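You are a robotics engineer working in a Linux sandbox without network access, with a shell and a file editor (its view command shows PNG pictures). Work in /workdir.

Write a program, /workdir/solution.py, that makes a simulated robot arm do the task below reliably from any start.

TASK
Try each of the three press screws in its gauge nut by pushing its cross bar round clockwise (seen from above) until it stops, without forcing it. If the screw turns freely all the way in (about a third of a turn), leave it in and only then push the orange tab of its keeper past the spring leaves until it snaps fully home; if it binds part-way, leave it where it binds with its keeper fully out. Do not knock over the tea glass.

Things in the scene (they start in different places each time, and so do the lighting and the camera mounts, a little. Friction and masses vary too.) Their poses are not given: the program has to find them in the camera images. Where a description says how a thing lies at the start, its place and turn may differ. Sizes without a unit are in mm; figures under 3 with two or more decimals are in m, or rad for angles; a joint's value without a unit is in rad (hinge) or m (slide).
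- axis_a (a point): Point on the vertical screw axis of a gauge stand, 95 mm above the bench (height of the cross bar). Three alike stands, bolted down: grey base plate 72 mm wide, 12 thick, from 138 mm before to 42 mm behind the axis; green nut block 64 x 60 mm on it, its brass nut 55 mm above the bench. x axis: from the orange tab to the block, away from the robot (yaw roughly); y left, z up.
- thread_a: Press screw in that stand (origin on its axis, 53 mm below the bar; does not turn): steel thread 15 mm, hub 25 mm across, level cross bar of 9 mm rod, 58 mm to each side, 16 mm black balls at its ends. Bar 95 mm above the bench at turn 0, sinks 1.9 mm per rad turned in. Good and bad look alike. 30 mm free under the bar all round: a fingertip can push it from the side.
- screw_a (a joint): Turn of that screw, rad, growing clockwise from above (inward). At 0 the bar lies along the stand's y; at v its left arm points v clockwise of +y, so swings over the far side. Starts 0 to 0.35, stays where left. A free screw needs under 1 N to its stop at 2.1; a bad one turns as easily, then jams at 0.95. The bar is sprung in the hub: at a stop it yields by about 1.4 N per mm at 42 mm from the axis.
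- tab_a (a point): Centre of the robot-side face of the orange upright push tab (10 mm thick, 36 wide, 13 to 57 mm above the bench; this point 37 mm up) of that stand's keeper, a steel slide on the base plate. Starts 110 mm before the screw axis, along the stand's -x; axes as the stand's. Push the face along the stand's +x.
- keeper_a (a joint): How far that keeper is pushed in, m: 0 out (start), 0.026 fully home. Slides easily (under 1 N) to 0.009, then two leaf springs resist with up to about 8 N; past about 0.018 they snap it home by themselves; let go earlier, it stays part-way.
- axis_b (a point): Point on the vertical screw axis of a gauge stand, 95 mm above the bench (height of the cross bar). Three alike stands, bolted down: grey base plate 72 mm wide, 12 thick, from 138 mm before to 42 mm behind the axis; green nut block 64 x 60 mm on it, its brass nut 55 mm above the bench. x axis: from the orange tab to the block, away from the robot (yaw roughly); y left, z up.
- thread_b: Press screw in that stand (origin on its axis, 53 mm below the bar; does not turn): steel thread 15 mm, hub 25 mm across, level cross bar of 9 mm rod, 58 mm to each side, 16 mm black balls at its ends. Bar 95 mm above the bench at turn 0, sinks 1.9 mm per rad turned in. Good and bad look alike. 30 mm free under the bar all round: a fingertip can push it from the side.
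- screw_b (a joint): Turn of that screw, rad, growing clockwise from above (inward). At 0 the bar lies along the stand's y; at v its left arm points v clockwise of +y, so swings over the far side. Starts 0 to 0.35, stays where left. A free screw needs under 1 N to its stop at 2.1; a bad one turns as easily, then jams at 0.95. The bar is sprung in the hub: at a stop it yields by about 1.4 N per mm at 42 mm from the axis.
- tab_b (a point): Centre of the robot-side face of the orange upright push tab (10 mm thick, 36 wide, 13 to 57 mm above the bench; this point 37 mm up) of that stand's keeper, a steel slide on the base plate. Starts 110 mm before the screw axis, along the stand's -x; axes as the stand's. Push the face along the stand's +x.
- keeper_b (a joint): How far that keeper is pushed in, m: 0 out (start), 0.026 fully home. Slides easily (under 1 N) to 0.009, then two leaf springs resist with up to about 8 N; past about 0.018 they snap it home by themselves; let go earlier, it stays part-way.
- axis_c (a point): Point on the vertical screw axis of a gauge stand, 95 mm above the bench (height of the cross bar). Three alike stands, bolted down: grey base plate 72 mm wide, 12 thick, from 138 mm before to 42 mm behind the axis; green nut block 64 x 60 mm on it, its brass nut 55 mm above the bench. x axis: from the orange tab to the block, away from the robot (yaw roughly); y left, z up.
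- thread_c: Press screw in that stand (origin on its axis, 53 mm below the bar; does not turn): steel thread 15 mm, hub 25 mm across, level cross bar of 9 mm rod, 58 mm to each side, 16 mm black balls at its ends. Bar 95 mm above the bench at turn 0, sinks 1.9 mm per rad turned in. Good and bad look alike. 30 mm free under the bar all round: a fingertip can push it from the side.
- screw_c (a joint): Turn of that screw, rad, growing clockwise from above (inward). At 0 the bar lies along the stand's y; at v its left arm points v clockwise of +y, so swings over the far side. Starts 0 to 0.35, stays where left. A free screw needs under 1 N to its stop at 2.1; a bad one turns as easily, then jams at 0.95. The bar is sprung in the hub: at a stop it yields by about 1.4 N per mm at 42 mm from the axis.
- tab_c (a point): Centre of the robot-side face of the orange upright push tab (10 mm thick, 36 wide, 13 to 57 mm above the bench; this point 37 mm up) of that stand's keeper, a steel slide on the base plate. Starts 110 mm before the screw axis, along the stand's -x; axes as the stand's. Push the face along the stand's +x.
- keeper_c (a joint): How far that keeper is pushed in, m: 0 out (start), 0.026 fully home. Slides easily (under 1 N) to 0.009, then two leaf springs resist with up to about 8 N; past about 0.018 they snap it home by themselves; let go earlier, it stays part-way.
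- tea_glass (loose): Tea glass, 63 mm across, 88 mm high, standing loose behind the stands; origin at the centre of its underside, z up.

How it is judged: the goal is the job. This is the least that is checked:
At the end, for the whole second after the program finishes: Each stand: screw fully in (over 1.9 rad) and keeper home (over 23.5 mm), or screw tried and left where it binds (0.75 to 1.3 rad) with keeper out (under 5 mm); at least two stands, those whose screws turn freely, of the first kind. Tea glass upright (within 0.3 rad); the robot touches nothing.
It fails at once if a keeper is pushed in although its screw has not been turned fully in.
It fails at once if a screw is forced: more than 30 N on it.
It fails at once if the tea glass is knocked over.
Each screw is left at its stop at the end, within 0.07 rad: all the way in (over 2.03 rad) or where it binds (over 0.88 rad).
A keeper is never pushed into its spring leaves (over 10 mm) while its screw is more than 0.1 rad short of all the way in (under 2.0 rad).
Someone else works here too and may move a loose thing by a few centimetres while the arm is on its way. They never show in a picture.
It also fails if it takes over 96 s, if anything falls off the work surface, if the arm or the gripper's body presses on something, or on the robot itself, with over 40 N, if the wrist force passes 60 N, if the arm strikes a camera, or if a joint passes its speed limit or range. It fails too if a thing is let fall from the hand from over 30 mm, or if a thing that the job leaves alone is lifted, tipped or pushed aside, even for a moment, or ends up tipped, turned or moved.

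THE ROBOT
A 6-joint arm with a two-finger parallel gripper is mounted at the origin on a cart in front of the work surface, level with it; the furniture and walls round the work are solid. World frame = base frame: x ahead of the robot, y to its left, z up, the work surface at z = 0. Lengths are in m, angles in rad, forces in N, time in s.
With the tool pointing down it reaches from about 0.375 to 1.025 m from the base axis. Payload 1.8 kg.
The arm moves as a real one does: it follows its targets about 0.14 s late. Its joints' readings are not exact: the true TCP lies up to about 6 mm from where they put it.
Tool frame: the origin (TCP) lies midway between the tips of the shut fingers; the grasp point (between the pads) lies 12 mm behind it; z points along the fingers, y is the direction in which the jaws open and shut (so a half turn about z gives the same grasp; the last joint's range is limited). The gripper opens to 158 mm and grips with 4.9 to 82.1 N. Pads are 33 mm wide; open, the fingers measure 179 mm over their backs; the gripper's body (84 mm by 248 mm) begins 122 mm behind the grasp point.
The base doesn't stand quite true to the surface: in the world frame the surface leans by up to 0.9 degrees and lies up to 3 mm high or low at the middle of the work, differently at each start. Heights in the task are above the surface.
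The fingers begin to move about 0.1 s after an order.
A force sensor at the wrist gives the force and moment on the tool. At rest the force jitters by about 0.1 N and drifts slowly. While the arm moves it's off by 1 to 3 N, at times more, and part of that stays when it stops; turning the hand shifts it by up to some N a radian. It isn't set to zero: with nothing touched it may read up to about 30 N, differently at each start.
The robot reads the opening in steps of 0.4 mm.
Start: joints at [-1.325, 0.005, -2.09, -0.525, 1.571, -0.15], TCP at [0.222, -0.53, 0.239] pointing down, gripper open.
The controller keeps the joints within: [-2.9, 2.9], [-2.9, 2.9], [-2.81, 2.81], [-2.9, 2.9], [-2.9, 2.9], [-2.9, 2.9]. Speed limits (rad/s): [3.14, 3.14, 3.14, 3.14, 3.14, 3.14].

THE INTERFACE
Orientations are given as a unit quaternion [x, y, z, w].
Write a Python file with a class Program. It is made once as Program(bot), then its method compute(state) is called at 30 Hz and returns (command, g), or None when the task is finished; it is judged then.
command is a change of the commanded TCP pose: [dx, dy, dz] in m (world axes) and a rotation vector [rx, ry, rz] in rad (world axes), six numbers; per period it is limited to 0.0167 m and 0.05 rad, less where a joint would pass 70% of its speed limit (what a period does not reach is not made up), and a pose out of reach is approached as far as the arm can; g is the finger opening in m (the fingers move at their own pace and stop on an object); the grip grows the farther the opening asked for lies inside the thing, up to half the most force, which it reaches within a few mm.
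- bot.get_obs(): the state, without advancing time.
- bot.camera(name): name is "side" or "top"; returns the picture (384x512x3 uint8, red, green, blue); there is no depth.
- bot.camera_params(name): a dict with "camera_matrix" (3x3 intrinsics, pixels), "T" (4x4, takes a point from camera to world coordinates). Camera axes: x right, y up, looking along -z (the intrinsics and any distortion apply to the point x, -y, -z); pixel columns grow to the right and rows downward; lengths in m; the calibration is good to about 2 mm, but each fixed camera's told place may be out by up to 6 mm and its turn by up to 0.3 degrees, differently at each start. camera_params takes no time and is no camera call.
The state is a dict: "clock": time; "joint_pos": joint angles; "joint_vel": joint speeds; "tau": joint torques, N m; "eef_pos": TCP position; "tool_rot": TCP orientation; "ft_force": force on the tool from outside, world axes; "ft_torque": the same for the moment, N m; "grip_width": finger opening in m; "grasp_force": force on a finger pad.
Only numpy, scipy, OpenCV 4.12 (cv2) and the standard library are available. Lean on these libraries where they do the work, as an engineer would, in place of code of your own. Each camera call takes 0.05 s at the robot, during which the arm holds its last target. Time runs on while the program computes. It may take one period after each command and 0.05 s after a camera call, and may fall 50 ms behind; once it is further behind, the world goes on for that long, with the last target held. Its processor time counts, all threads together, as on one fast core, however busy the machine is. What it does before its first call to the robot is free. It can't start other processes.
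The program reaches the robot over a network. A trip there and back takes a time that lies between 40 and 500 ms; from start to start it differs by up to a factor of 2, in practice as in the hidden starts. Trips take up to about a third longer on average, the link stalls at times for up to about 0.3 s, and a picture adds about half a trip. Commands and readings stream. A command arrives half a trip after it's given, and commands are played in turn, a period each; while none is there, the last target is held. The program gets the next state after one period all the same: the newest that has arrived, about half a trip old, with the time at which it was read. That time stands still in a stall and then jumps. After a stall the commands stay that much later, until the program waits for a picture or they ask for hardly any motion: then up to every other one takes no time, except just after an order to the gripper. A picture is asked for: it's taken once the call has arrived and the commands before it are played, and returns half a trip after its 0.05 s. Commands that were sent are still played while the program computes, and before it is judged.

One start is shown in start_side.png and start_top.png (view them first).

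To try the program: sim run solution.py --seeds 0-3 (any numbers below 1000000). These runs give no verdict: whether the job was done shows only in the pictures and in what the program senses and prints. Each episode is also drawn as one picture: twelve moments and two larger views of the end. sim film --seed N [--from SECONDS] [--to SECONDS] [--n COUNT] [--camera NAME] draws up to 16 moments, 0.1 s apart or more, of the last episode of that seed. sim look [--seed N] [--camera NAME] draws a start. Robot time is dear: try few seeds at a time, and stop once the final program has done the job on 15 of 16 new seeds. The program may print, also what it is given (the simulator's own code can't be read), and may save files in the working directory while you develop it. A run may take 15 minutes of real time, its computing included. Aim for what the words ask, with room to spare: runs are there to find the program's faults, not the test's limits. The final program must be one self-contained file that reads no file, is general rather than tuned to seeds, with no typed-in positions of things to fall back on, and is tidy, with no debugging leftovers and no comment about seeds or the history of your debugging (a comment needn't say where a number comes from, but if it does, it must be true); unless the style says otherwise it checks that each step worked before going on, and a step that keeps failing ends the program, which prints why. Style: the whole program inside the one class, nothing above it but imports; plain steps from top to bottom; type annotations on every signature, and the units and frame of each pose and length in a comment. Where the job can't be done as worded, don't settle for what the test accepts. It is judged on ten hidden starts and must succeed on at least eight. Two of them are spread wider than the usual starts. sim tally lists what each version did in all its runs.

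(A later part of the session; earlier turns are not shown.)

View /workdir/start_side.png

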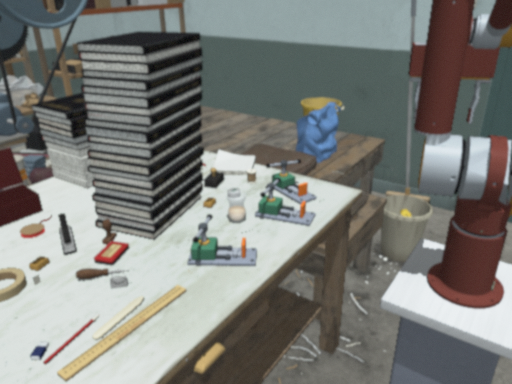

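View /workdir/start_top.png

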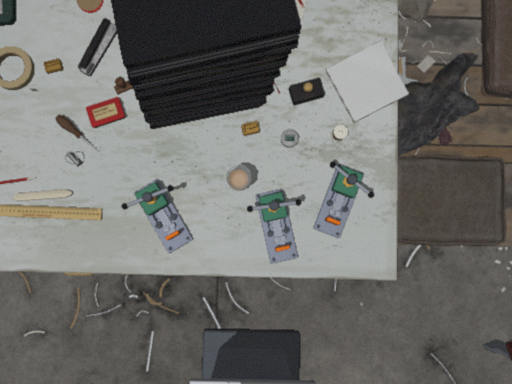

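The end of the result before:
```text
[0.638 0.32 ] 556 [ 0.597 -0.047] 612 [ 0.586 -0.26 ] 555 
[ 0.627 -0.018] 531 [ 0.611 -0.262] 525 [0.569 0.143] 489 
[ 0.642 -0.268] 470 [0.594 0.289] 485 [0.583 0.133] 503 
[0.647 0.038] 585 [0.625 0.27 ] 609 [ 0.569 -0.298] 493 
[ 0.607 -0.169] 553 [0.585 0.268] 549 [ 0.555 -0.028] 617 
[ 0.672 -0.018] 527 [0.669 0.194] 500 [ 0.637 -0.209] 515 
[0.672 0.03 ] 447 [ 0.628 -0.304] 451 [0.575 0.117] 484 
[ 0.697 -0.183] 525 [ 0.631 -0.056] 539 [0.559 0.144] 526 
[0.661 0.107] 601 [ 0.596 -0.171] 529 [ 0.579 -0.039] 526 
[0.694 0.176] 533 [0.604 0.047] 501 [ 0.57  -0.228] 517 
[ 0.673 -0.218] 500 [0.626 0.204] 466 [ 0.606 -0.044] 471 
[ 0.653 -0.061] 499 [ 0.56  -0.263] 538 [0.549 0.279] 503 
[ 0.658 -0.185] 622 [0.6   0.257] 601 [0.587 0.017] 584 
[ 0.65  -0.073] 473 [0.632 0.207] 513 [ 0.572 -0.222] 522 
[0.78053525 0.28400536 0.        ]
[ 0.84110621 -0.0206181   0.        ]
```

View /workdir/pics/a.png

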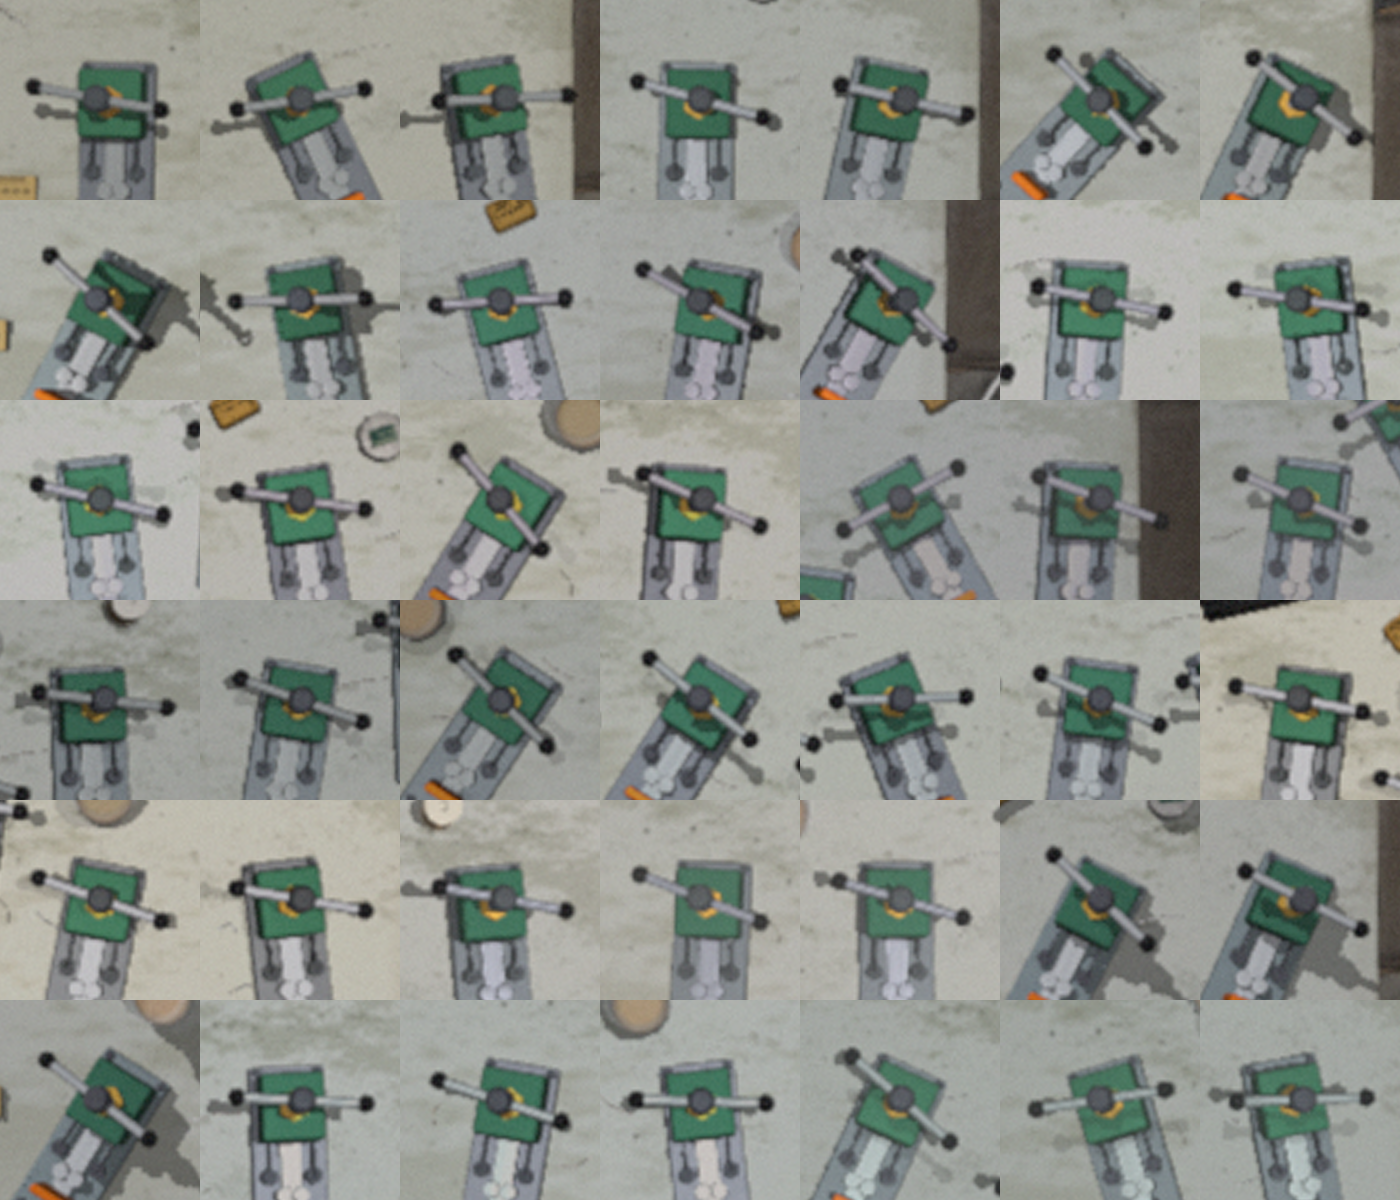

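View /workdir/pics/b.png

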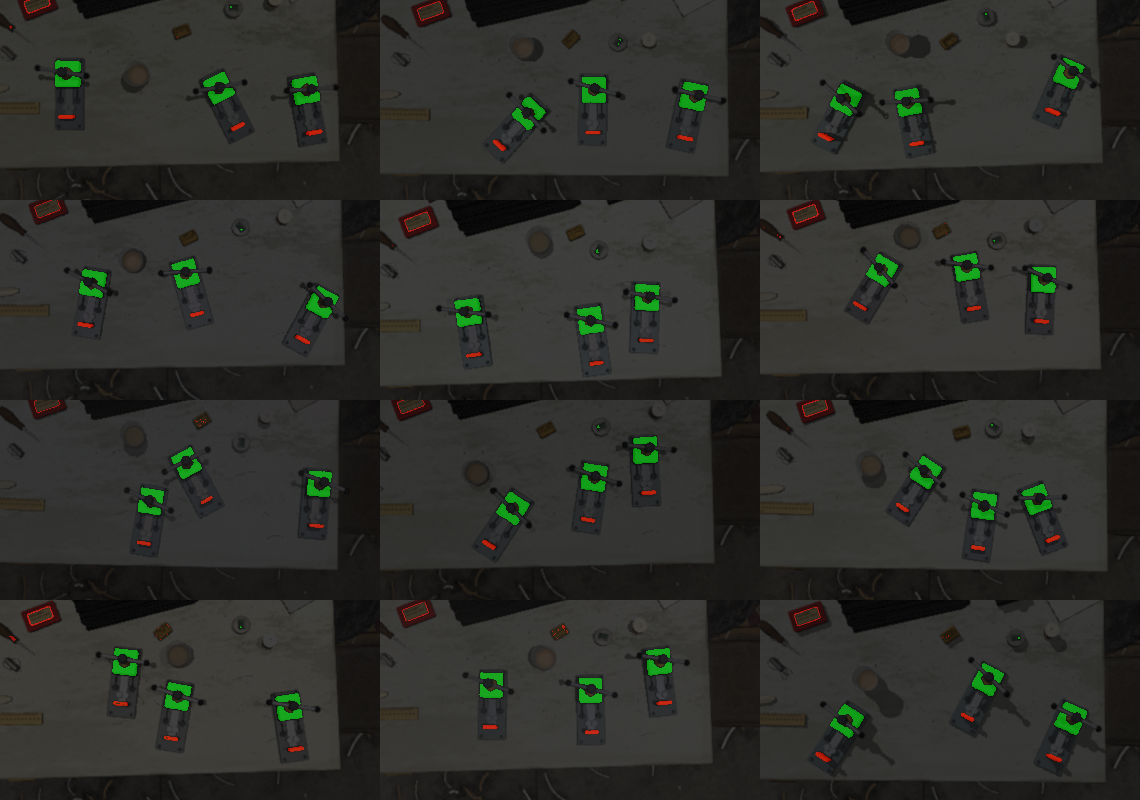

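```bash
cd /workdir; cat > v4.py <<'E'
import pickle,glob,cv2,numpy as np
from scipy.spatial.transform import Rotation as R
log,P=pickle.load(open('d2/probe.pk','rb'))
def proj(p,x):
    K,T=p['camera_matrix'],p['T'];q=(np.asarray(x)-T[:3,3])@T[:3,:3]*[1,-1,-1]@K.T;return q[...,:2]/q[...,2:]
def ray(p,uv):
    K,T=p['camera_matrix'],p['T']; d=T[:3,:3]@(np.linalg.solve(K,[*uv,1])*[1,-1,-1]); return T[:3,3],d/np.linalg.norm(d)
for p in P[1:]:
    s=p['s'];z=R.from_quat(s['tool_rot']).apply([0,0,-1]);A=0;b=0
    for c,k in(('top',25),('side',5)):
        uv=proj(p[c+'_p'],s['eef_pos']+z*.35)
        hsv=cv2.cvtColor(p[c],cv2.COLOR_RGB2HSV);m=cv2.inRange(hsv,(14,130,50),(28,255,255))
        m=cv2.morphologyEx(m,cv2.MORPH_OPEN,cv2.getStructuringElement(2,(k,k)))
        n,l,st,ce=cv2.connectedComponentsWithStats(m);i=1+np.argmin(np.linalg.norm(ce[1:]-uv,axis=1))
        o,d=ray(p[c+'_p'],ce[i]);M=np.eye(3)-np.outer(d,d);A=A+M;b=b+M@o
        if c=='top':print(st[i],hsv[int(ce[i,1]),int(ce[i,0])],2*np.sqrt(st[i,4]/np.pi)/552*(1.39-s['eef_pos'][2]-.35*z[2]),end=' ')
    print(R.from_quat(s['tool_rot']).inv().apply(np.linalg.solve(A,b)-s['eef_pos']).round(4))
p=P[5]
ims=[]
for c in('top','side'):
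    im=cv2.resize(p[c][:,:,::-1],None,fx=3,fy=3,interpolation=cv2.INTER_CUBIC)
    for z in(0,.1,.2,.3,.4,.5):
        q=(proj(p[c+'_p'],[[.78,.284,z],[.841,-.02,z]])*3+1).astype(int);cv2.line(im,q[0],q[1],(0,0,255),1)
    ims.append(im[:800,200:1000])
cv2.imwrite('pics/a.png',np.hstack(ims))
E
python3 v4.py
```

View /workdir/pics/a.png

```text
[257 230  35  37 996] [ 19 176 167] 0.05620164722765039 [ 0.0026  0.0008 -0.3326]
[135 229  35  36 980] [ 19 171 170] 0.05575016690929798 [ 0.0019  0.001  -0.3344]
[129 229  35  36 980] [ 19 172 172] 0.055746411981799 [ 0.001  -0.0023 -0.3343]
[256 315  33  31 822] [ 19 188 144] 0.0548615804033704 [-0.0061 -0.0005 -0.331 ]
[ 256  310   37   39 1158] [ 19 174 158] 0.05782461186802182 [ 1.000e-04 -3.000e-04 -3.336e-01]
```

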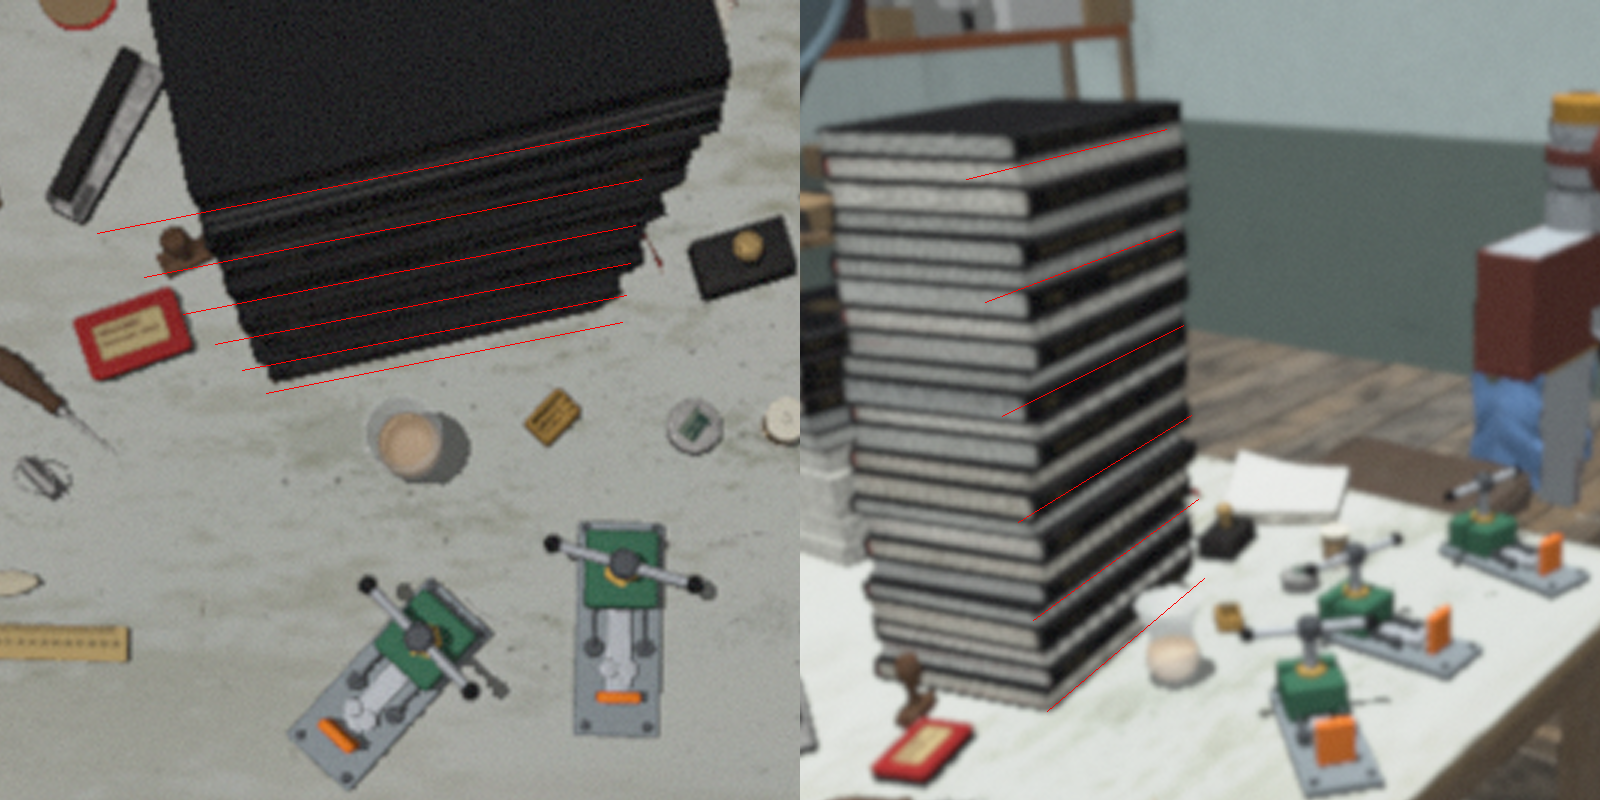

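```bash
cd /workdir; cat > solution.py <<'E'
from types import SimpleNamespace
from typing import Any, Callable, Generator, Iterator, Optional

import cv2
import numpy as np
from scipy.ndimage import map_coordinates
from scipy.optimize import linear_sum_assignment, minimize
from scipy.spatial.transform import Rotation


class Program:
    """Turns three press screws to their stops and pushes home the keepers of the free ones.

    The shut fingers serve as a pusher. The top camera finds the stands and checks the results;
    the wrist force tells where a screw stops and when a keeper snaps.

    Lengths are in m, angles in rad, forces in N, times in s. Points and directions are in the
    world frame unless a comment says otherwise. A stand is a record with these fields:
      axis    (x, y) of the screw axis, as the top camera sees it
      yaw     heading of the stand's x axis, counter-clockwise from world x
      tab     distance from the axis to the middle of the tab with the keeper out
      shift   (x, y) to add to a point seen by the camera to get it in the arm's readings
      turn    the screw's turn as last seen, clockwise from the stand's y
      keeper  the keeper's travel as last seen, along the stand's x
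      felt    the turn at which the fingers felt the screw stop, or None
    """

    Command = tuple[np.ndarray, float]
    Steps = Iterator[Command]

    PERIOD = 1 / 30
    TRIES = 3

    # The stand: heights above the bench, distances from the screw axis.
    BLOCK_Z = 0.040
    BAR_Z = 0.095
    BAR_SINK = 0.0019  # m per rad
    BAR_ARM = 0.058
    ROD_RADIUS = 0.0045
    TAB_Z = 0.036
    TAB_FACE = 0.110
    TAB_MIDDLE = 0.105
    JAM_TURN = 0.95
    FULL_TURN = 2.1
    KEEPER_HOME = 0.026  # travel along the stand's x

    # The hand, in the tool frame.
    FINGER_HALF = np.array([0.0165, 0.0105])  # half size of the shut fingertips along x and y
    CAP = np.array([0.0, 0.0, -0.333])  # middle of the round yellow cap on the wrist
    CAP_RADIUS = 0.028

    # The moves: TCP heights above the bench, and other lengths as noted.
    TRAVEL_Z = 0.140  # above the bars and the tea glass
    TURN_Z = 0.076  # between the nut and the bar
    PUSH_Z = 0.035  # halfway up the tab
    VIEW_X, VIEW_Z = 0.40, 0.32  # here the hand hides no stand from the top camera
    ORBIT = 0.044  # fingers from the screw axis: clear of the hub, within the bar's own sweep
    STOP_FORCE = 5.0  # a screw that takes this much is at a stop
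    BUMP_FORCE = 14.0  # more than any part of the job needs

    def __init__(self, bot: Any) -> None:
        self.bot = bot
        self.state: dict = {}
        self.position = np.zeros(3)  # commanded TCP position
        self.rotation = Rotation.identity()  # commanded TCP orientation
        self.force_zero = np.zeros(3)  # wrist force reading with nothing touched
        self.steps = self.job()

    def compute(self, state: dict) -> Optional[Command]:
        self.state = state
        try:
            return next(self.steps, None)
        except RuntimeError as reason:
            print(f"Stopped: {reason}")
            return None

    # ---------------------------------------------------------------- the job

    def job(self) -> Steps:
        stands = self.find_stands()
        yield from self.wait(0.5)
        yield from self.take_over_pose()

        untried = stands
        for _ in range(self.TRIES):
            for stand in untried:
                yield from self.turn_screw(stand)
            yield from self.inspect(stands)
            untried = [s for s in stands if not (self.is_in(s) or self.is_bound(s))]
            if not untried:
                break
        else:
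            raise RuntimeError(f"screws not at a stop, turns {[round(s.turn, 2) for s in untried]}")

        unlocked = [s for s in reversed(stands) if self.is_in(s)]
        for attempt in range(self.TRIES):
            for stand in unlocked:
                yield from self.push_keeper(stand, self.KEEPER_HOME - 0.002 + 0.004 * attempt)
            yield from self.inspect(stands)
            unlocked = [s for s in unlocked if s.keeper < self.KEEPER_HOME - 0.003]
            if not unlocked:
                break
        else:
            raise RuntimeError(f"keepers not home, travel {[round(s.keeper, 3) for s in unlocked]}")

        for stand in stands:
            print(f"Stand at {stand.axis.round(3)}: screw {'in' if self.is_in(stand) else 'binds'}"
                  f" at {stand.turn:.2f} rad, keeper at {1000 * stand.keeper:.1f} mm")

    def is_in(self, stand: SimpleNamespace) -> bool:
        """The screw was felt to stop and is seen to be all the way in."""
        return stand.felt is not None and stand.turn > self.FULL_TURN - 0.06

    def is_bound(self, stand: SimpleNamespace) -> bool:
        """The screw was felt to stop and is seen to be where a bad one jams."""
        return stand.felt is not None and -0.06 < stand.turn - self.JAM_TURN < 0.15

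    def turn_screw(self, stand: SimpleNamespace) -> Steps:
        """Pushes the bar's right arm round the robot's side of the screw until it stops."""
        # Far out, the hand leans back to keep its body from what stands behind the stands.
        lean = float(np.clip(2.0 * (stand.axis[0] - 0.58), 0.0, 0.35))
        hand = Rotation.from_euler("xy", [np.pi, -lean])
        turn = stand.turn - 0.28
        stand.felt = None

        yield from self.move(self.orbit(stand, hand, turn, self.TRAVEL_Z), hand)
        stand.shift = self.measure_shift()
        yield from self.move(self.orbit(stand, hand, turn, self.TRAVEL_Z), hand)
        landed = yield from self.descend(self.orbit(stand, hand, turn, self.TURN_Z))

        while landed and turn < self.FULL_TURN + 0.45:
            near_stop = -0.2 < turn - self.JAM_TURN < 0.2 or turn > self.FULL_TURN - 0.2
            rate = 0.25 if near_stop else 0.7  # rad/s
            goal = self.orbit(stand, hand, turn + rate * self.PERIOD, self.TURN_Z)
            yield from self.feed(goal, lead=0.006 if near_stop else 0.014)
            turn += rate * self.PERIOD
            forward = self.bar_normal(stand, turn)
            if np.linalg.norm(self.force()) > self.STOP_FORCE + 1.0:
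                # The force reading is only trusted at rest.
                yield from self.wait(0.4)
                if -self.force()[:2] @ forward > self.STOP_FORCE:
                    stand.felt = turn
                    break
                if np.linalg.norm(self.force()) > self.BUMP_FORCE:
                    break

        if landed:
            for back in np.linspace(0.0, 0.4, 13)[1:]:
                yield self.command(self.orbit(stand, hand, turn - back, self.TURN_Z))
            turn -= 0.4
        yield from self.glide(self.orbit(stand, hand, turn, self.TRAVEL_Z), hand, 0.2)

    def orbit(self, stand: SimpleNamespace, hand: Rotation, turn: float, z: float) -> np.ndarray:
        """TCP position at height z whose fingers' line touches the bar's right arm at this turn."""
        standoff = self.FINGER_HALF @ np.abs(self.bar_normal(stand, turn)) + self.ROD_RADIUS
        bearing = stand.yaw - np.pi / 2 - turn + np.arcsin(standoff / self.ORBIT)
        at_bar = np.append(stand.axis + stand.shift + self.ORBIT * self.heading(bearing), self.BAR_Z)
        along = hand.apply([0.0, 0.0, 1.0])
        return at_bar + along * (z - self.BAR_Z) / along[2]

    def bar_normal(self, stand: SimpleNamespace, turn: float) -> np.ndarray:
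        """Unit (x, y) direction in which the bar's right arm moves as the screw goes in."""
        return self.heading(stand.yaw - np.pi - turn)

    def push_keeper(self, stand: SimpleNamespace, most: float) -> Steps:
        """Pushes the tab until the leaves snap it away from the fingers, `most` travel at most."""
        hand = Rotation.from_euler("x", np.pi)
        inward = self.heading(stand.yaw)
        standoff = self.TAB_FACE + self.FINGER_HALF @ np.abs(inward)
        touch = np.append(stand.axis + stand.shift - standoff * inward, self.PUSH_Z)  # keeper out
        inward = np.append(inward, 0.0)
        rise = np.array([0.0, 0.0, self.TRAVEL_Z - self.PUSH_Z])
        travel = stand.keeper - 0.014

        yield from self.move(touch + travel * inward + rise, hand)
        landed = yield from self.descend(touch + travel * inward)

        peak = 0.0
        while landed and travel < most:
            travel += (0.025 if travel < 0.004 else 0.010) * self.PERIOD
            yield from self.feed(touch + travel * inward, lead=0.010)
            push = -self.force() @ inward
            peak = max(peak, push)
            if push > self.BUMP_FORCE:
                break

        yield from self.glide(self.position - 0.012 * inward, hand, 0.1)
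        yield from self.glide(self.position + rise, hand, 0.3)

    def inspect(self, stands: list[SimpleNamespace]) -> Steps:
        """Takes the hand out of the way and reads each screw's turn and each keeper's travel."""
        view = np.array([self.VIEW_X, self.position[1], self.VIEW_Z])
        yield from self.move(view, Rotation.from_euler("x", np.pi))
        for _ in range(self.TRIES):
            image = self.picture()
            tabs = self.find_tabs(image)
            seen = 0
            for stand in stands:
                axis, bearing = self.fit_bar(image, stand.axis, 0.002)
                inward = self.heading(stand.yaw)
                travel = (tabs - stand.axis) @ inward + stand.tab
                aside = np.abs((tabs - stand.axis) @ self.heading(stand.yaw + np.pi / 2))
                own = travel[(aside < 0.008) & (np.abs(travel - self.KEEPER_HOME / 2) < 0.022)]
                if len(own) == 1 and np.linalg.norm(axis - stand.axis) < 0.004:
                    stand.turn, stand.keeper = self.screw_turn(stand.yaw, bearing), float(own[0])
                    seen += 1
            if seen == len(stands):
                return
        raise RuntimeError("cannot see the bar and the tab of every stand")

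    # ---------------------------------------------------------------- moving and feeling

    def command(self, position: np.ndarray, rotation: Optional[Rotation] = None) -> Command:
        """The command that takes the target to this nearby pose, fingers shut."""
        rotation = self.rotation if rotation is None else rotation
        change = np.r_[position - self.position, (rotation * self.rotation.inv()).as_rotvec()]
        self.position, self.rotation = position, rotation
        return change, 0.0

    def wait(self, duration: float) -> Steps:
        for _ in range(round(duration / self.PERIOD)):
            yield self.command(self.position)

    def lag(self) -> float:
        """Distance from the last TCP reading to the commanded position."""
        return float(np.linalg.norm(self.state["eef_pos"] - self.position))

    def force(self) -> np.ndarray:
        """Force of a contact on the hand."""
        return self.state["ft_force"] - self.force_zero

    def take_over_pose(self) -> Steps:
        """Waits for the arm to rest, then counts commands from the pose it reports."""
        for _ in range(90):
            if np.abs(self.state["joint_vel"]).max() < 0.02:
                self.position = np.array(self.state["eef_pos"])
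                self.rotation = Rotation.from_quat(self.state["tool_rot"])
                return
            yield self.command(self.position)
        raise RuntimeError("the arm does not come to rest")

    def glide(self, goal: np.ndarray, hand: Rotation, speed: float) -> Steps:
        """Sends a smooth straight move; speed is the top speed in m/s."""
        start, start_rotation = self.position, self.rotation
        swing = (hand * start_rotation.inv()).as_rotvec()
        distance = np.linalg.norm(goal - start)
        duration = max(1.5 * distance / speed, 1.5 * np.linalg.norm(swing), 2.0 * np.sqrt(distance))
        for t in np.linspace(0.0, 1.0, int(duration / self.PERIOD) + 2)[1:]:
            share = t * t * (3 - 2 * t)
            yield self.command(start + share * (goal - start),
                               Rotation.from_rotvec(share * swing) * start_rotation)

    def arrive(self, tolerance: float) -> Generator[Command, None, bool]:
        """Holds the target until the readings have reached it; False if they do not."""
        for _ in range(45):
            if self.lag() < tolerance:
                return True
            yield self.command(self.position)
        return False

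    def move(self, goal: np.ndarray, hand: Rotation) -> Steps:
        """Moves through free space and checks that the arm got there."""
        for _ in range(self.TRIES):
            yield from self.glide(goal, hand, 0.4)
            if (yield from self.arrive(0.0015)):
                return
            yield from self.take_over_pose()
        raise RuntimeError(f"the arm cannot reach {goal.round(3)}")

    def feed(self, goal: np.ndarray, lead: float) -> Steps:
        """One small step, held back while the target is more than `lead` ahead of the readings.

        This bounds how far the hand runs on after a contact, however late the readings are.
        """
        if not (yield from self.arrive(lead)):
            raise RuntimeError(f"the hand is held up at {self.state['eef_pos'].round(3)}")
        yield self.command(goal)

    def zero_force(self) -> Steps:
        readings = []
        for _ in range(5):
            yield self.command(self.position)
            readings.append(self.state["ft_force"])
        self.force_zero = np.median(readings, axis=0)

    def descend(self, goal: np.ndarray) -> Generator[Command, None, bool]:
        """Lowers the fingers and zeroes the force there; False if they met something."""
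        self.force_zero = np.array(self.state["ft_force"])
        count = int(np.linalg.norm(goal - self.position) / (0.07 * self.PERIOD)) + 2
        for point in np.linspace(self.position, goal, count)[1:]:
            yield from self.feed(point, lead=0.025)
            if self.force()[2] > 8.0:
                return False
        if not (yield from self.arrive(0.001)) or self.force()[2] > 8.0:
            return False
        yield from self.zero_force()
        return True

    # ---------------------------------------------------------------- seeing

    def find_stands(self) -> list[SimpleNamespace]:
        """The three stands, from the robot's right to its left."""
        for _ in range(self.TRIES):
            image = self.picture()
            blocks, tabs = self.find_blocks(image), self.find_tabs(image)
            if len(blocks) < 3 or len(tabs) < 3:
                continue
            bars = [self.fit_bar(image, block, 0.008) for block in blocks]
            spans = np.array([axis for axis, _ in bars])[:, None] - tabs  # tab to axis
            misfit = np.abs(np.linalg.norm(spans, axis=2) - self.TAB_MIDDLE)
            misfit[spans[..., 0] < 0.0] = 1.0  # a stand points away from the robot
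            stands = []
            for i, j in zip(*linear_sum_assignment(misfit)):
                (axis, bearing), span = bars[i], spans[i, j]
                yaw = float(np.arctan2(span[1], span[0]))
                turn = self.screw_turn(yaw, bearing)
                if misfit[i, j] < 0.006 and -0.1 < turn < 0.6:
                    stands.append(SimpleNamespace(
                        axis=axis, yaw=yaw, tab=float(np.linalg.norm(span)), shift=np.zeros(2),
                        turn=turn, keeper=0.0, felt=None))
            if len(stands) == 3:
                return sorted(stands, key=lambda stand: stand.axis[1])
        raise RuntimeError("cannot find three stands in the top picture")

    def find_blocks(self, image: np.ndarray) -> np.ndarray:
        """(x, y) of each green nut block."""
        green = self.colour_mask(image, (50, 50, 30), (95, 255, 255))
        green = cv2.morphologyEx(green, cv2.MORPH_OPEN, self.disc(3))
        green = cv2.morphologyEx(green, cv2.MORPH_CLOSE, self.disc(13))  # across bar and hub
        return self.blobs(green, self.BLOCK_Z, 0.0020, 0.0060)

    def find_tabs(self, image: np.ndarray) -> np.ndarray:
        """(x, y) of the middle of each orange tab."""
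        orange = self.colour_mask(image, (4, 105, 60), (16, 255, 255))
        orange = cv2.morphologyEx(orange, cv2.MORPH_OPEN, self.disc(3))
        return self.blobs(orange, self.TAB_Z, 0.00022, 0.0012)

    def fit_bar(self, image: np.ndarray, guess: np.ndarray, reach: float) -> tuple[np.ndarray, float]:
        """Fits the dark hub and balls within `reach` of the guessed axis (x, y).

        Returns the axis (x, y) and the bar's heading from world x, which holds up to half turns.
        """
        brightness = np.log(cv2.GaussianBlur(image, (0, 0), 0.6).max(axis=2) + 10.0)
        ring = self.heading(np.linspace(0.0, 2 * np.pi, 8, endpoint=False))
        ball = np.vstack([0.0025 * ring[::2], 0.0055 * ring])
        arm = np.array([self.BAR_ARM, 0.0])
        spots = np.vstack([ball + arm, ball - arm, 0.009 * ring])  # bar frame, x along the bar

        def cost(pose: np.ndarray) -> np.ndarray:
            """Mean brightness of the spots for poses (x, y, heading) in the last dimension."""
            angle = pose[..., None, 2]
            xy = (pose[..., None, :2] + spots[:, :1] * self.heading(angle)
                  + spots[:, 1:] * self.heading(angle + np.pi / 2))
            pixels = self.to_pixels(np.insert(xy, 2, self.BAR_Z - self.BAR_SINK, axis=-1))
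            values = map_coordinates(brightness, [pixels[..., 1], pixels[..., 0]], order=1, mode="nearest")
            return values.mean(axis=-1)

        offsets = np.arange(-reach, reach + 0.001, 0.002)
        grid = np.meshgrid(guess[0] + offsets, guess[1] + offsets, np.arange(0.0, np.pi, 0.05))
        poses = np.stack(grid, axis=-1).reshape(-1, 3)
        best = poses[np.argmin(cost(poses))]
        simplex = np.vstack([best, best + np.diag([0.001, 0.001, 0.02])])
        best = minimize(cost, best, method="Nelder-Mead",
                        options={"initial_simplex": simplex, "xatol": 5e-4, "fatol": 1e-3}).x
        return best[:2], float(best[2])

    def screw_turn(self, yaw: float, bearing: float) -> float:
        """The screw's turn, from the headings of its stand and of its bar."""
        return (yaw + np.pi / 2 - bearing + 0.5) % np.pi - 0.5

    def measure_shift(self) -> np.ndarray:
        """(x, y) from where the camera sees the wrist cap to where the arm's readings put it."""
        cap = self.position + self.rotation.apply(self.CAP)
        radius = np.linalg.norm(self.to_pixels(cap + [self.CAP_RADIUS, 0, 0]) - self.to_pixels(cap))
        area = np.pi * self.CAP_RADIUS ** 2
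        for _ in range(self.TRIES):
            yellow = self.colour_mask(self.picture(), (14, 100, 40), (28, 255, 255))
            yellow = cv2.morphologyEx(yellow, cv2.MORPH_CLOSE, self.disc(3))
            yellow = cv2.morphologyEx(yellow, cv2.MORPH_OPEN, self.disc(2 * int(0.8 * radius) + 1))
            for seen in self.blobs(yellow, cap[2], 0.8 * area, 1.4 * area):
                if np.linalg.norm(cap[:2] - seen) < 0.025:
                    return cap[:2] - seen
        raise RuntimeError("cannot see the wrist cap to line the arm up with the camera")

    def picture(self) -> np.ndarray:
        image = self.bot.camera("top")
        self.camera = self.bot.camera_params("top")
        return image

    def colour_mask(self, image: np.ndarray, low: tuple, high: tuple) -> np.ndarray:
        """Pixels whose OpenCV hue, saturation and value lie between low and high."""
        return cv2.inRange(cv2.cvtColor(cv2.GaussianBlur(image, (0, 0), 0.7), cv2.COLOR_RGB2HSV), low, high)

    def blobs(self, mask: np.ndarray, z: float, least: float, most: float) -> np.ndarray:
        """(x, y) of the mask's patches, taken to lie at height z, whose area (m^2) is in range."""
        _, _, stats, centres = cv2.connectedComponentsWithStats(mask)
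        intrinsics, pose = self.camera["camera_matrix"], self.camera["T"]
        areas = stats[1:, cv2.CC_STAT_AREA] * ((pose[2, 3] - z) / intrinsics[0, 0]) ** 2
        pixels = np.insert(centres[1:][(least < areas) & (areas < most)], 2, 1.0, axis=1)
        rays = (pixels @ np.linalg.inv(intrinsics).T * [1, -1, -1]) @ pose[:3, :3].T
        return pose[:2, 3] + rays[:, :2] * (z - pose[2, 3]) / rays[:, 2:]

    def to_pixels(self, points: np.ndarray) -> np.ndarray:
        """(column, row) of world points in the top picture."""
        intrinsics, pose = self.camera["camera_matrix"], self.camera["T"]
        projected = ((points - pose[:3, 3]) @ pose[:3, :3] * [1, -1, -1]) @ intrinsics.T
        return projected[..., :2] / projected[..., 2:]

    @staticmethod
    def disc(pixels: int) -> np.ndarray:
        return cv2.getStructuringElement(cv2.MORPH_ELLIPSE, (pixels, pixels))

    @staticmethod
    def heading(angle: float | np.ndarray) -> np.ndarray:
        """Unit (x, y) vectors at these angles counter-clockwise from x."""
        return np.stack([np.cos(angle), np.sin(angle)], axis=-1)
E
cat > off.py <<'E'
import pickle,glob,cv2,numpy as np,time
from solution import Program
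class B:
    def __init__(s,d,k):s.d=d;s.k=k
    def camera(s,n):return s.d[s.k]
    def camera_params(s,n):return s.d['top_p']
out=[]
for f in sorted(glob.glob('data/*.pk')):
    d=pickle.load(open(f,'rb'));p=Program(B(d,'top'));t=time.time();S=p.find_stands();t=time.time()-t
    S2=Program(B(d,'top2')).find_stands();bl=p.find_blocks(d['top'])
    im=cv2.resize(d['top'][:,:,::-1],None,fx=3,fy=3,interpolation=cv2.INTER_CUBIC)
    print(round(t,2),len(bl),len(p.find_tabs(d['top'])))
    for s,s2 in zip(S,S2):
        b=bl[np.argmin(np.linalg.norm(bl-s.axis,axis=1))]
        print('   ',s.axis.round(3),'yaw %.2f turn %.3f tab %.1f'%(s.yaw,s.turn,s.tab*1e3),'blk',((b-s.axis)*1e3).round(1),'rep',((s2.axis-s.axis)*1e3).round(1),round(s2.turn-s.turn,3))
        for k,r in((-1,10),(0,16),(1,10)):
            q=p.to_pixels(np.r_[s.axis+k*.058*p.heading(s.yaw+np.pi/2-s.turn),.094])*3+1;cv2.circle(im,(q*16).astype(int),r*16,(0,0,255),1,cv2.LINE_AA,4)
        q=(p.to_pixels(np.r_[s.axis,.094])*3).astype(int);out.append(im[q[1]-100:q[1]+100,q[0]-100:q[0]+100])
cv2.imwrite('pics/a.png',np.vstack([np.hstack(out[i:i+7]) for i in range(0,42,7)]))
E
python3 off.py
```

View /workdir/pics/a.png

```text
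0.13 3 6
    [ 0.588 -0.264] yaw 0.15 turn 0.109 tab 105.8 blk [-1.3  3.2] rep [-0.  -0.1] -0.008
    [ 0.597 -0.048] yaw 0.44 turn 0.273 tab 105.7 blk [-1.1  0.3] rep [ 0. -0.] 0.002
    [0.639 0.324] yaw -0.04 turn 0.137 tab 105.8 blk [-0.8 -2.2] rep [-0.  -0.1] 0.004
0.15 4 3
    [ 0.611 -0.266] yaw -0.22 turn 0.003 tab 105.2 blk [0.1 2.9] rep [-0. -0.] -0.002
    [ 0.627 -0.019] yaw -0.03 turn 0.249 tab 106.1 blk [-0.7  0.8] rep [0. 0.] -0.0
    [0.569 0.143] yaw -0.73 turn 0.062 tab 106.2 blk [ 0.1 -0.2] rep [-0.  0.] 0.0
0.1 3 4
    [ 0.645 -0.273] yaw -0.44 turn 0.217 tab 105.4 blk [-2.2  4.1] rep [0.  0.1] -0.005
    [0.583 0.133] yaw 0.17 turn 0.149 tab 105.3 blk [0.  0.7] rep [-0.2  0. ] 0.002
    [0.596 0.291] yaw -0.51 turn 0.223 tab 106.7 blk [-1.2 -0.8] rep [-0.2  0.2] -0.005
0.1 3 3
    [ 0.569 -0.302] yaw -0.52 turn 0.240 tab 104.4 blk [0.8 1.9] rep [0.  0.1] 0.003
    [0.646 0.038] yaw 0.26 turn 0.208 tab 103.9 blk [0.9 0. ] rep [0.  0.1] 0.0
    [0.625 0.271] yaw -0.18 turn 0.308 tab 105.1 blk [-0.1 -0.6] rep [-0.2 -0.1] 0.001
0.11 3 4
    [ 0.607 -0.17 ] yaw -0.06 turn 0.139 tab 105.2 blk [-0.2  1. ] rep [-0.  0.] 0.006
    [ 0.556 -0.029] yaw 0.11 turn 0.346 tab 105.7 blk [-0.1 -0.1] rep [-0.2  0.1] -0.004
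    [0.585 0.27 ] yaw 0.11 turn 0.268 tab 105.5 blk [-0.1 -1.1] rep [0. 0.] -0.002
0.1 3 5
    [ 0.636 -0.211] yaw -0.08 turn 0.343 tab 103.5 blk [0.4 1.1] rep [0.3 0.1] -0.004
    [ 0.672 -0.019] yaw 0.15 turn 0.290 tab 104.5 blk [-0.5  0.8] rep [-0. -0.] 0.002
    [0.669 0.195] yaw -0.57 turn 0.308 tab 105.3 blk [-0.4 -1. ] rep [-0.  0.] 0.0
0.11 3 4
    [ 0.629 -0.304] yaw -0.04 turn 0.320 tab 105.2 blk [ 0.4 -0.1] rep [ 0.1 -0. ] 0.002
    [0.674 0.03 ] yaw 0.52 turn 0.031 tab 106.0 blk [-0.6 -0.2] rep [ 0. -0.] -0.007
    [0.575 0.117] yaw -0.14 turn 0.273 tab 106.5 blk [-0.4 -0.5] rep [-0.   0.1] 0.001
0.1 3 4
    [ 0.697 -0.185] yaw 0.04 turn 0.152 tab 104.0 blk [0.7 1.7] rep [-0.  -0.1] -0.001
    [ 0.631 -0.057] yaw -0.16 turn 0.163 tab 104.4 blk [0.4 1.2] rep [-0.  -0.1] 0.0
    [0.559 0.143] yaw -0.61 turn 0.182 tab 106.3 blk [0.  0.8] rep [-0.  0.] -0.001
0.11 3 5
    [ 0.597 -0.172] yaw 0.38 turn 0.346 tab 106.3 blk [-1.1  1. ] rep [ 0. -0.] 0.0
    [ 0.579 -0.039] yaw -0.11 turn 0.288 tab 106.0 blk [-0.3 -0.2] rep [ 0. -0.] -0.009
    [0.662 0.108] yaw -0.57 turn 0.113 tab 105.4 blk [-1.2 -1.4] rep [ 0. -0.] 0.003
Traceback (most recent call last):
  File "/workdir/off.py", line 9, in <module>
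    d=pickle.load(open(f,'rb'));p=Program(B(d,'top'));t=time.time();S=p.find_stands();t=time.time()-t
                                                                      ~~~~~~~~~~~~~^^
  File "/workdir/solution.py", line 323, in find_stands
    raise RuntimeError("cannot find three stands in the top picture")
RuntimeError: cannot find three stands in the top picture
```

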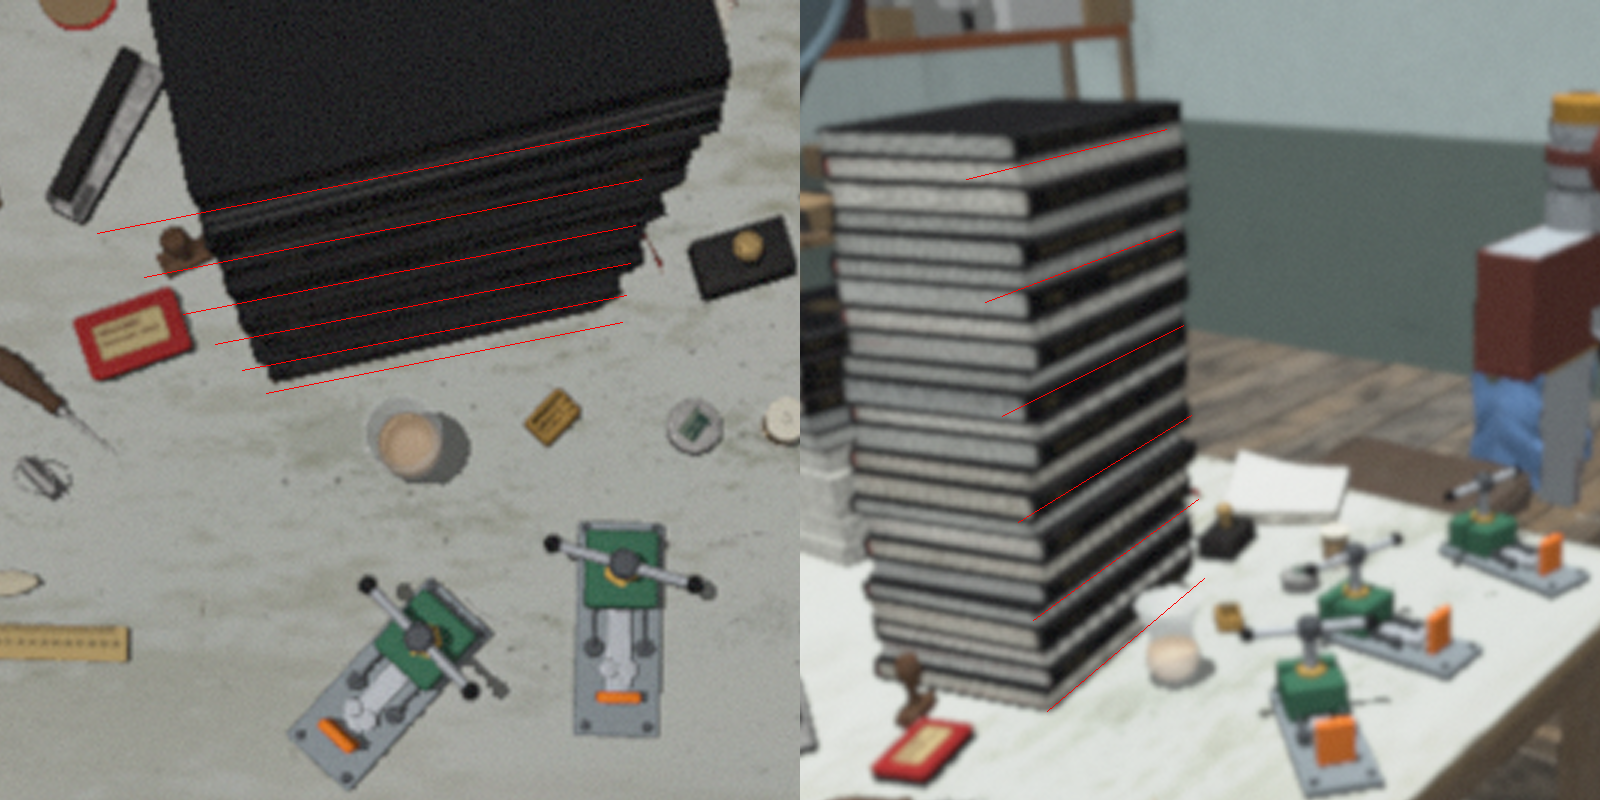

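```bash
cd /workdir; cat > dbg.py <<'E'
import pickle,glob,cv2,numpy as np,time
from solution import Program
d=pickle.load(open(sorted(glob.glob('data/*.pk'))[9],'rb'));p=Program(None);p.camera=d['top_p'];im=d['top']
b=p.find_blocks(im);t=p.find_tabs(im);print(b,t)
for x in b:
    a,h=p.fit_bar(im,x,.008);print(a,h,np.linalg.norm(a-t,axis=1))
E
python3 dbg.py
```

```text
[[ 0.69424195  0.17622226]
 [ 0.60408897  0.04777031]
 [ 0.57005924 -0.22831136]] [[0.78022932 0.47921054]]
[0.69509179 0.17696388] 1.3680485112283787 [0.31400867]
[0.60489681 0.0477046 ] 1.2272587013771137 [0.46576697]
[ 0.57087898 -0.22922371] 1.399747597437322 [0.73871961]
```

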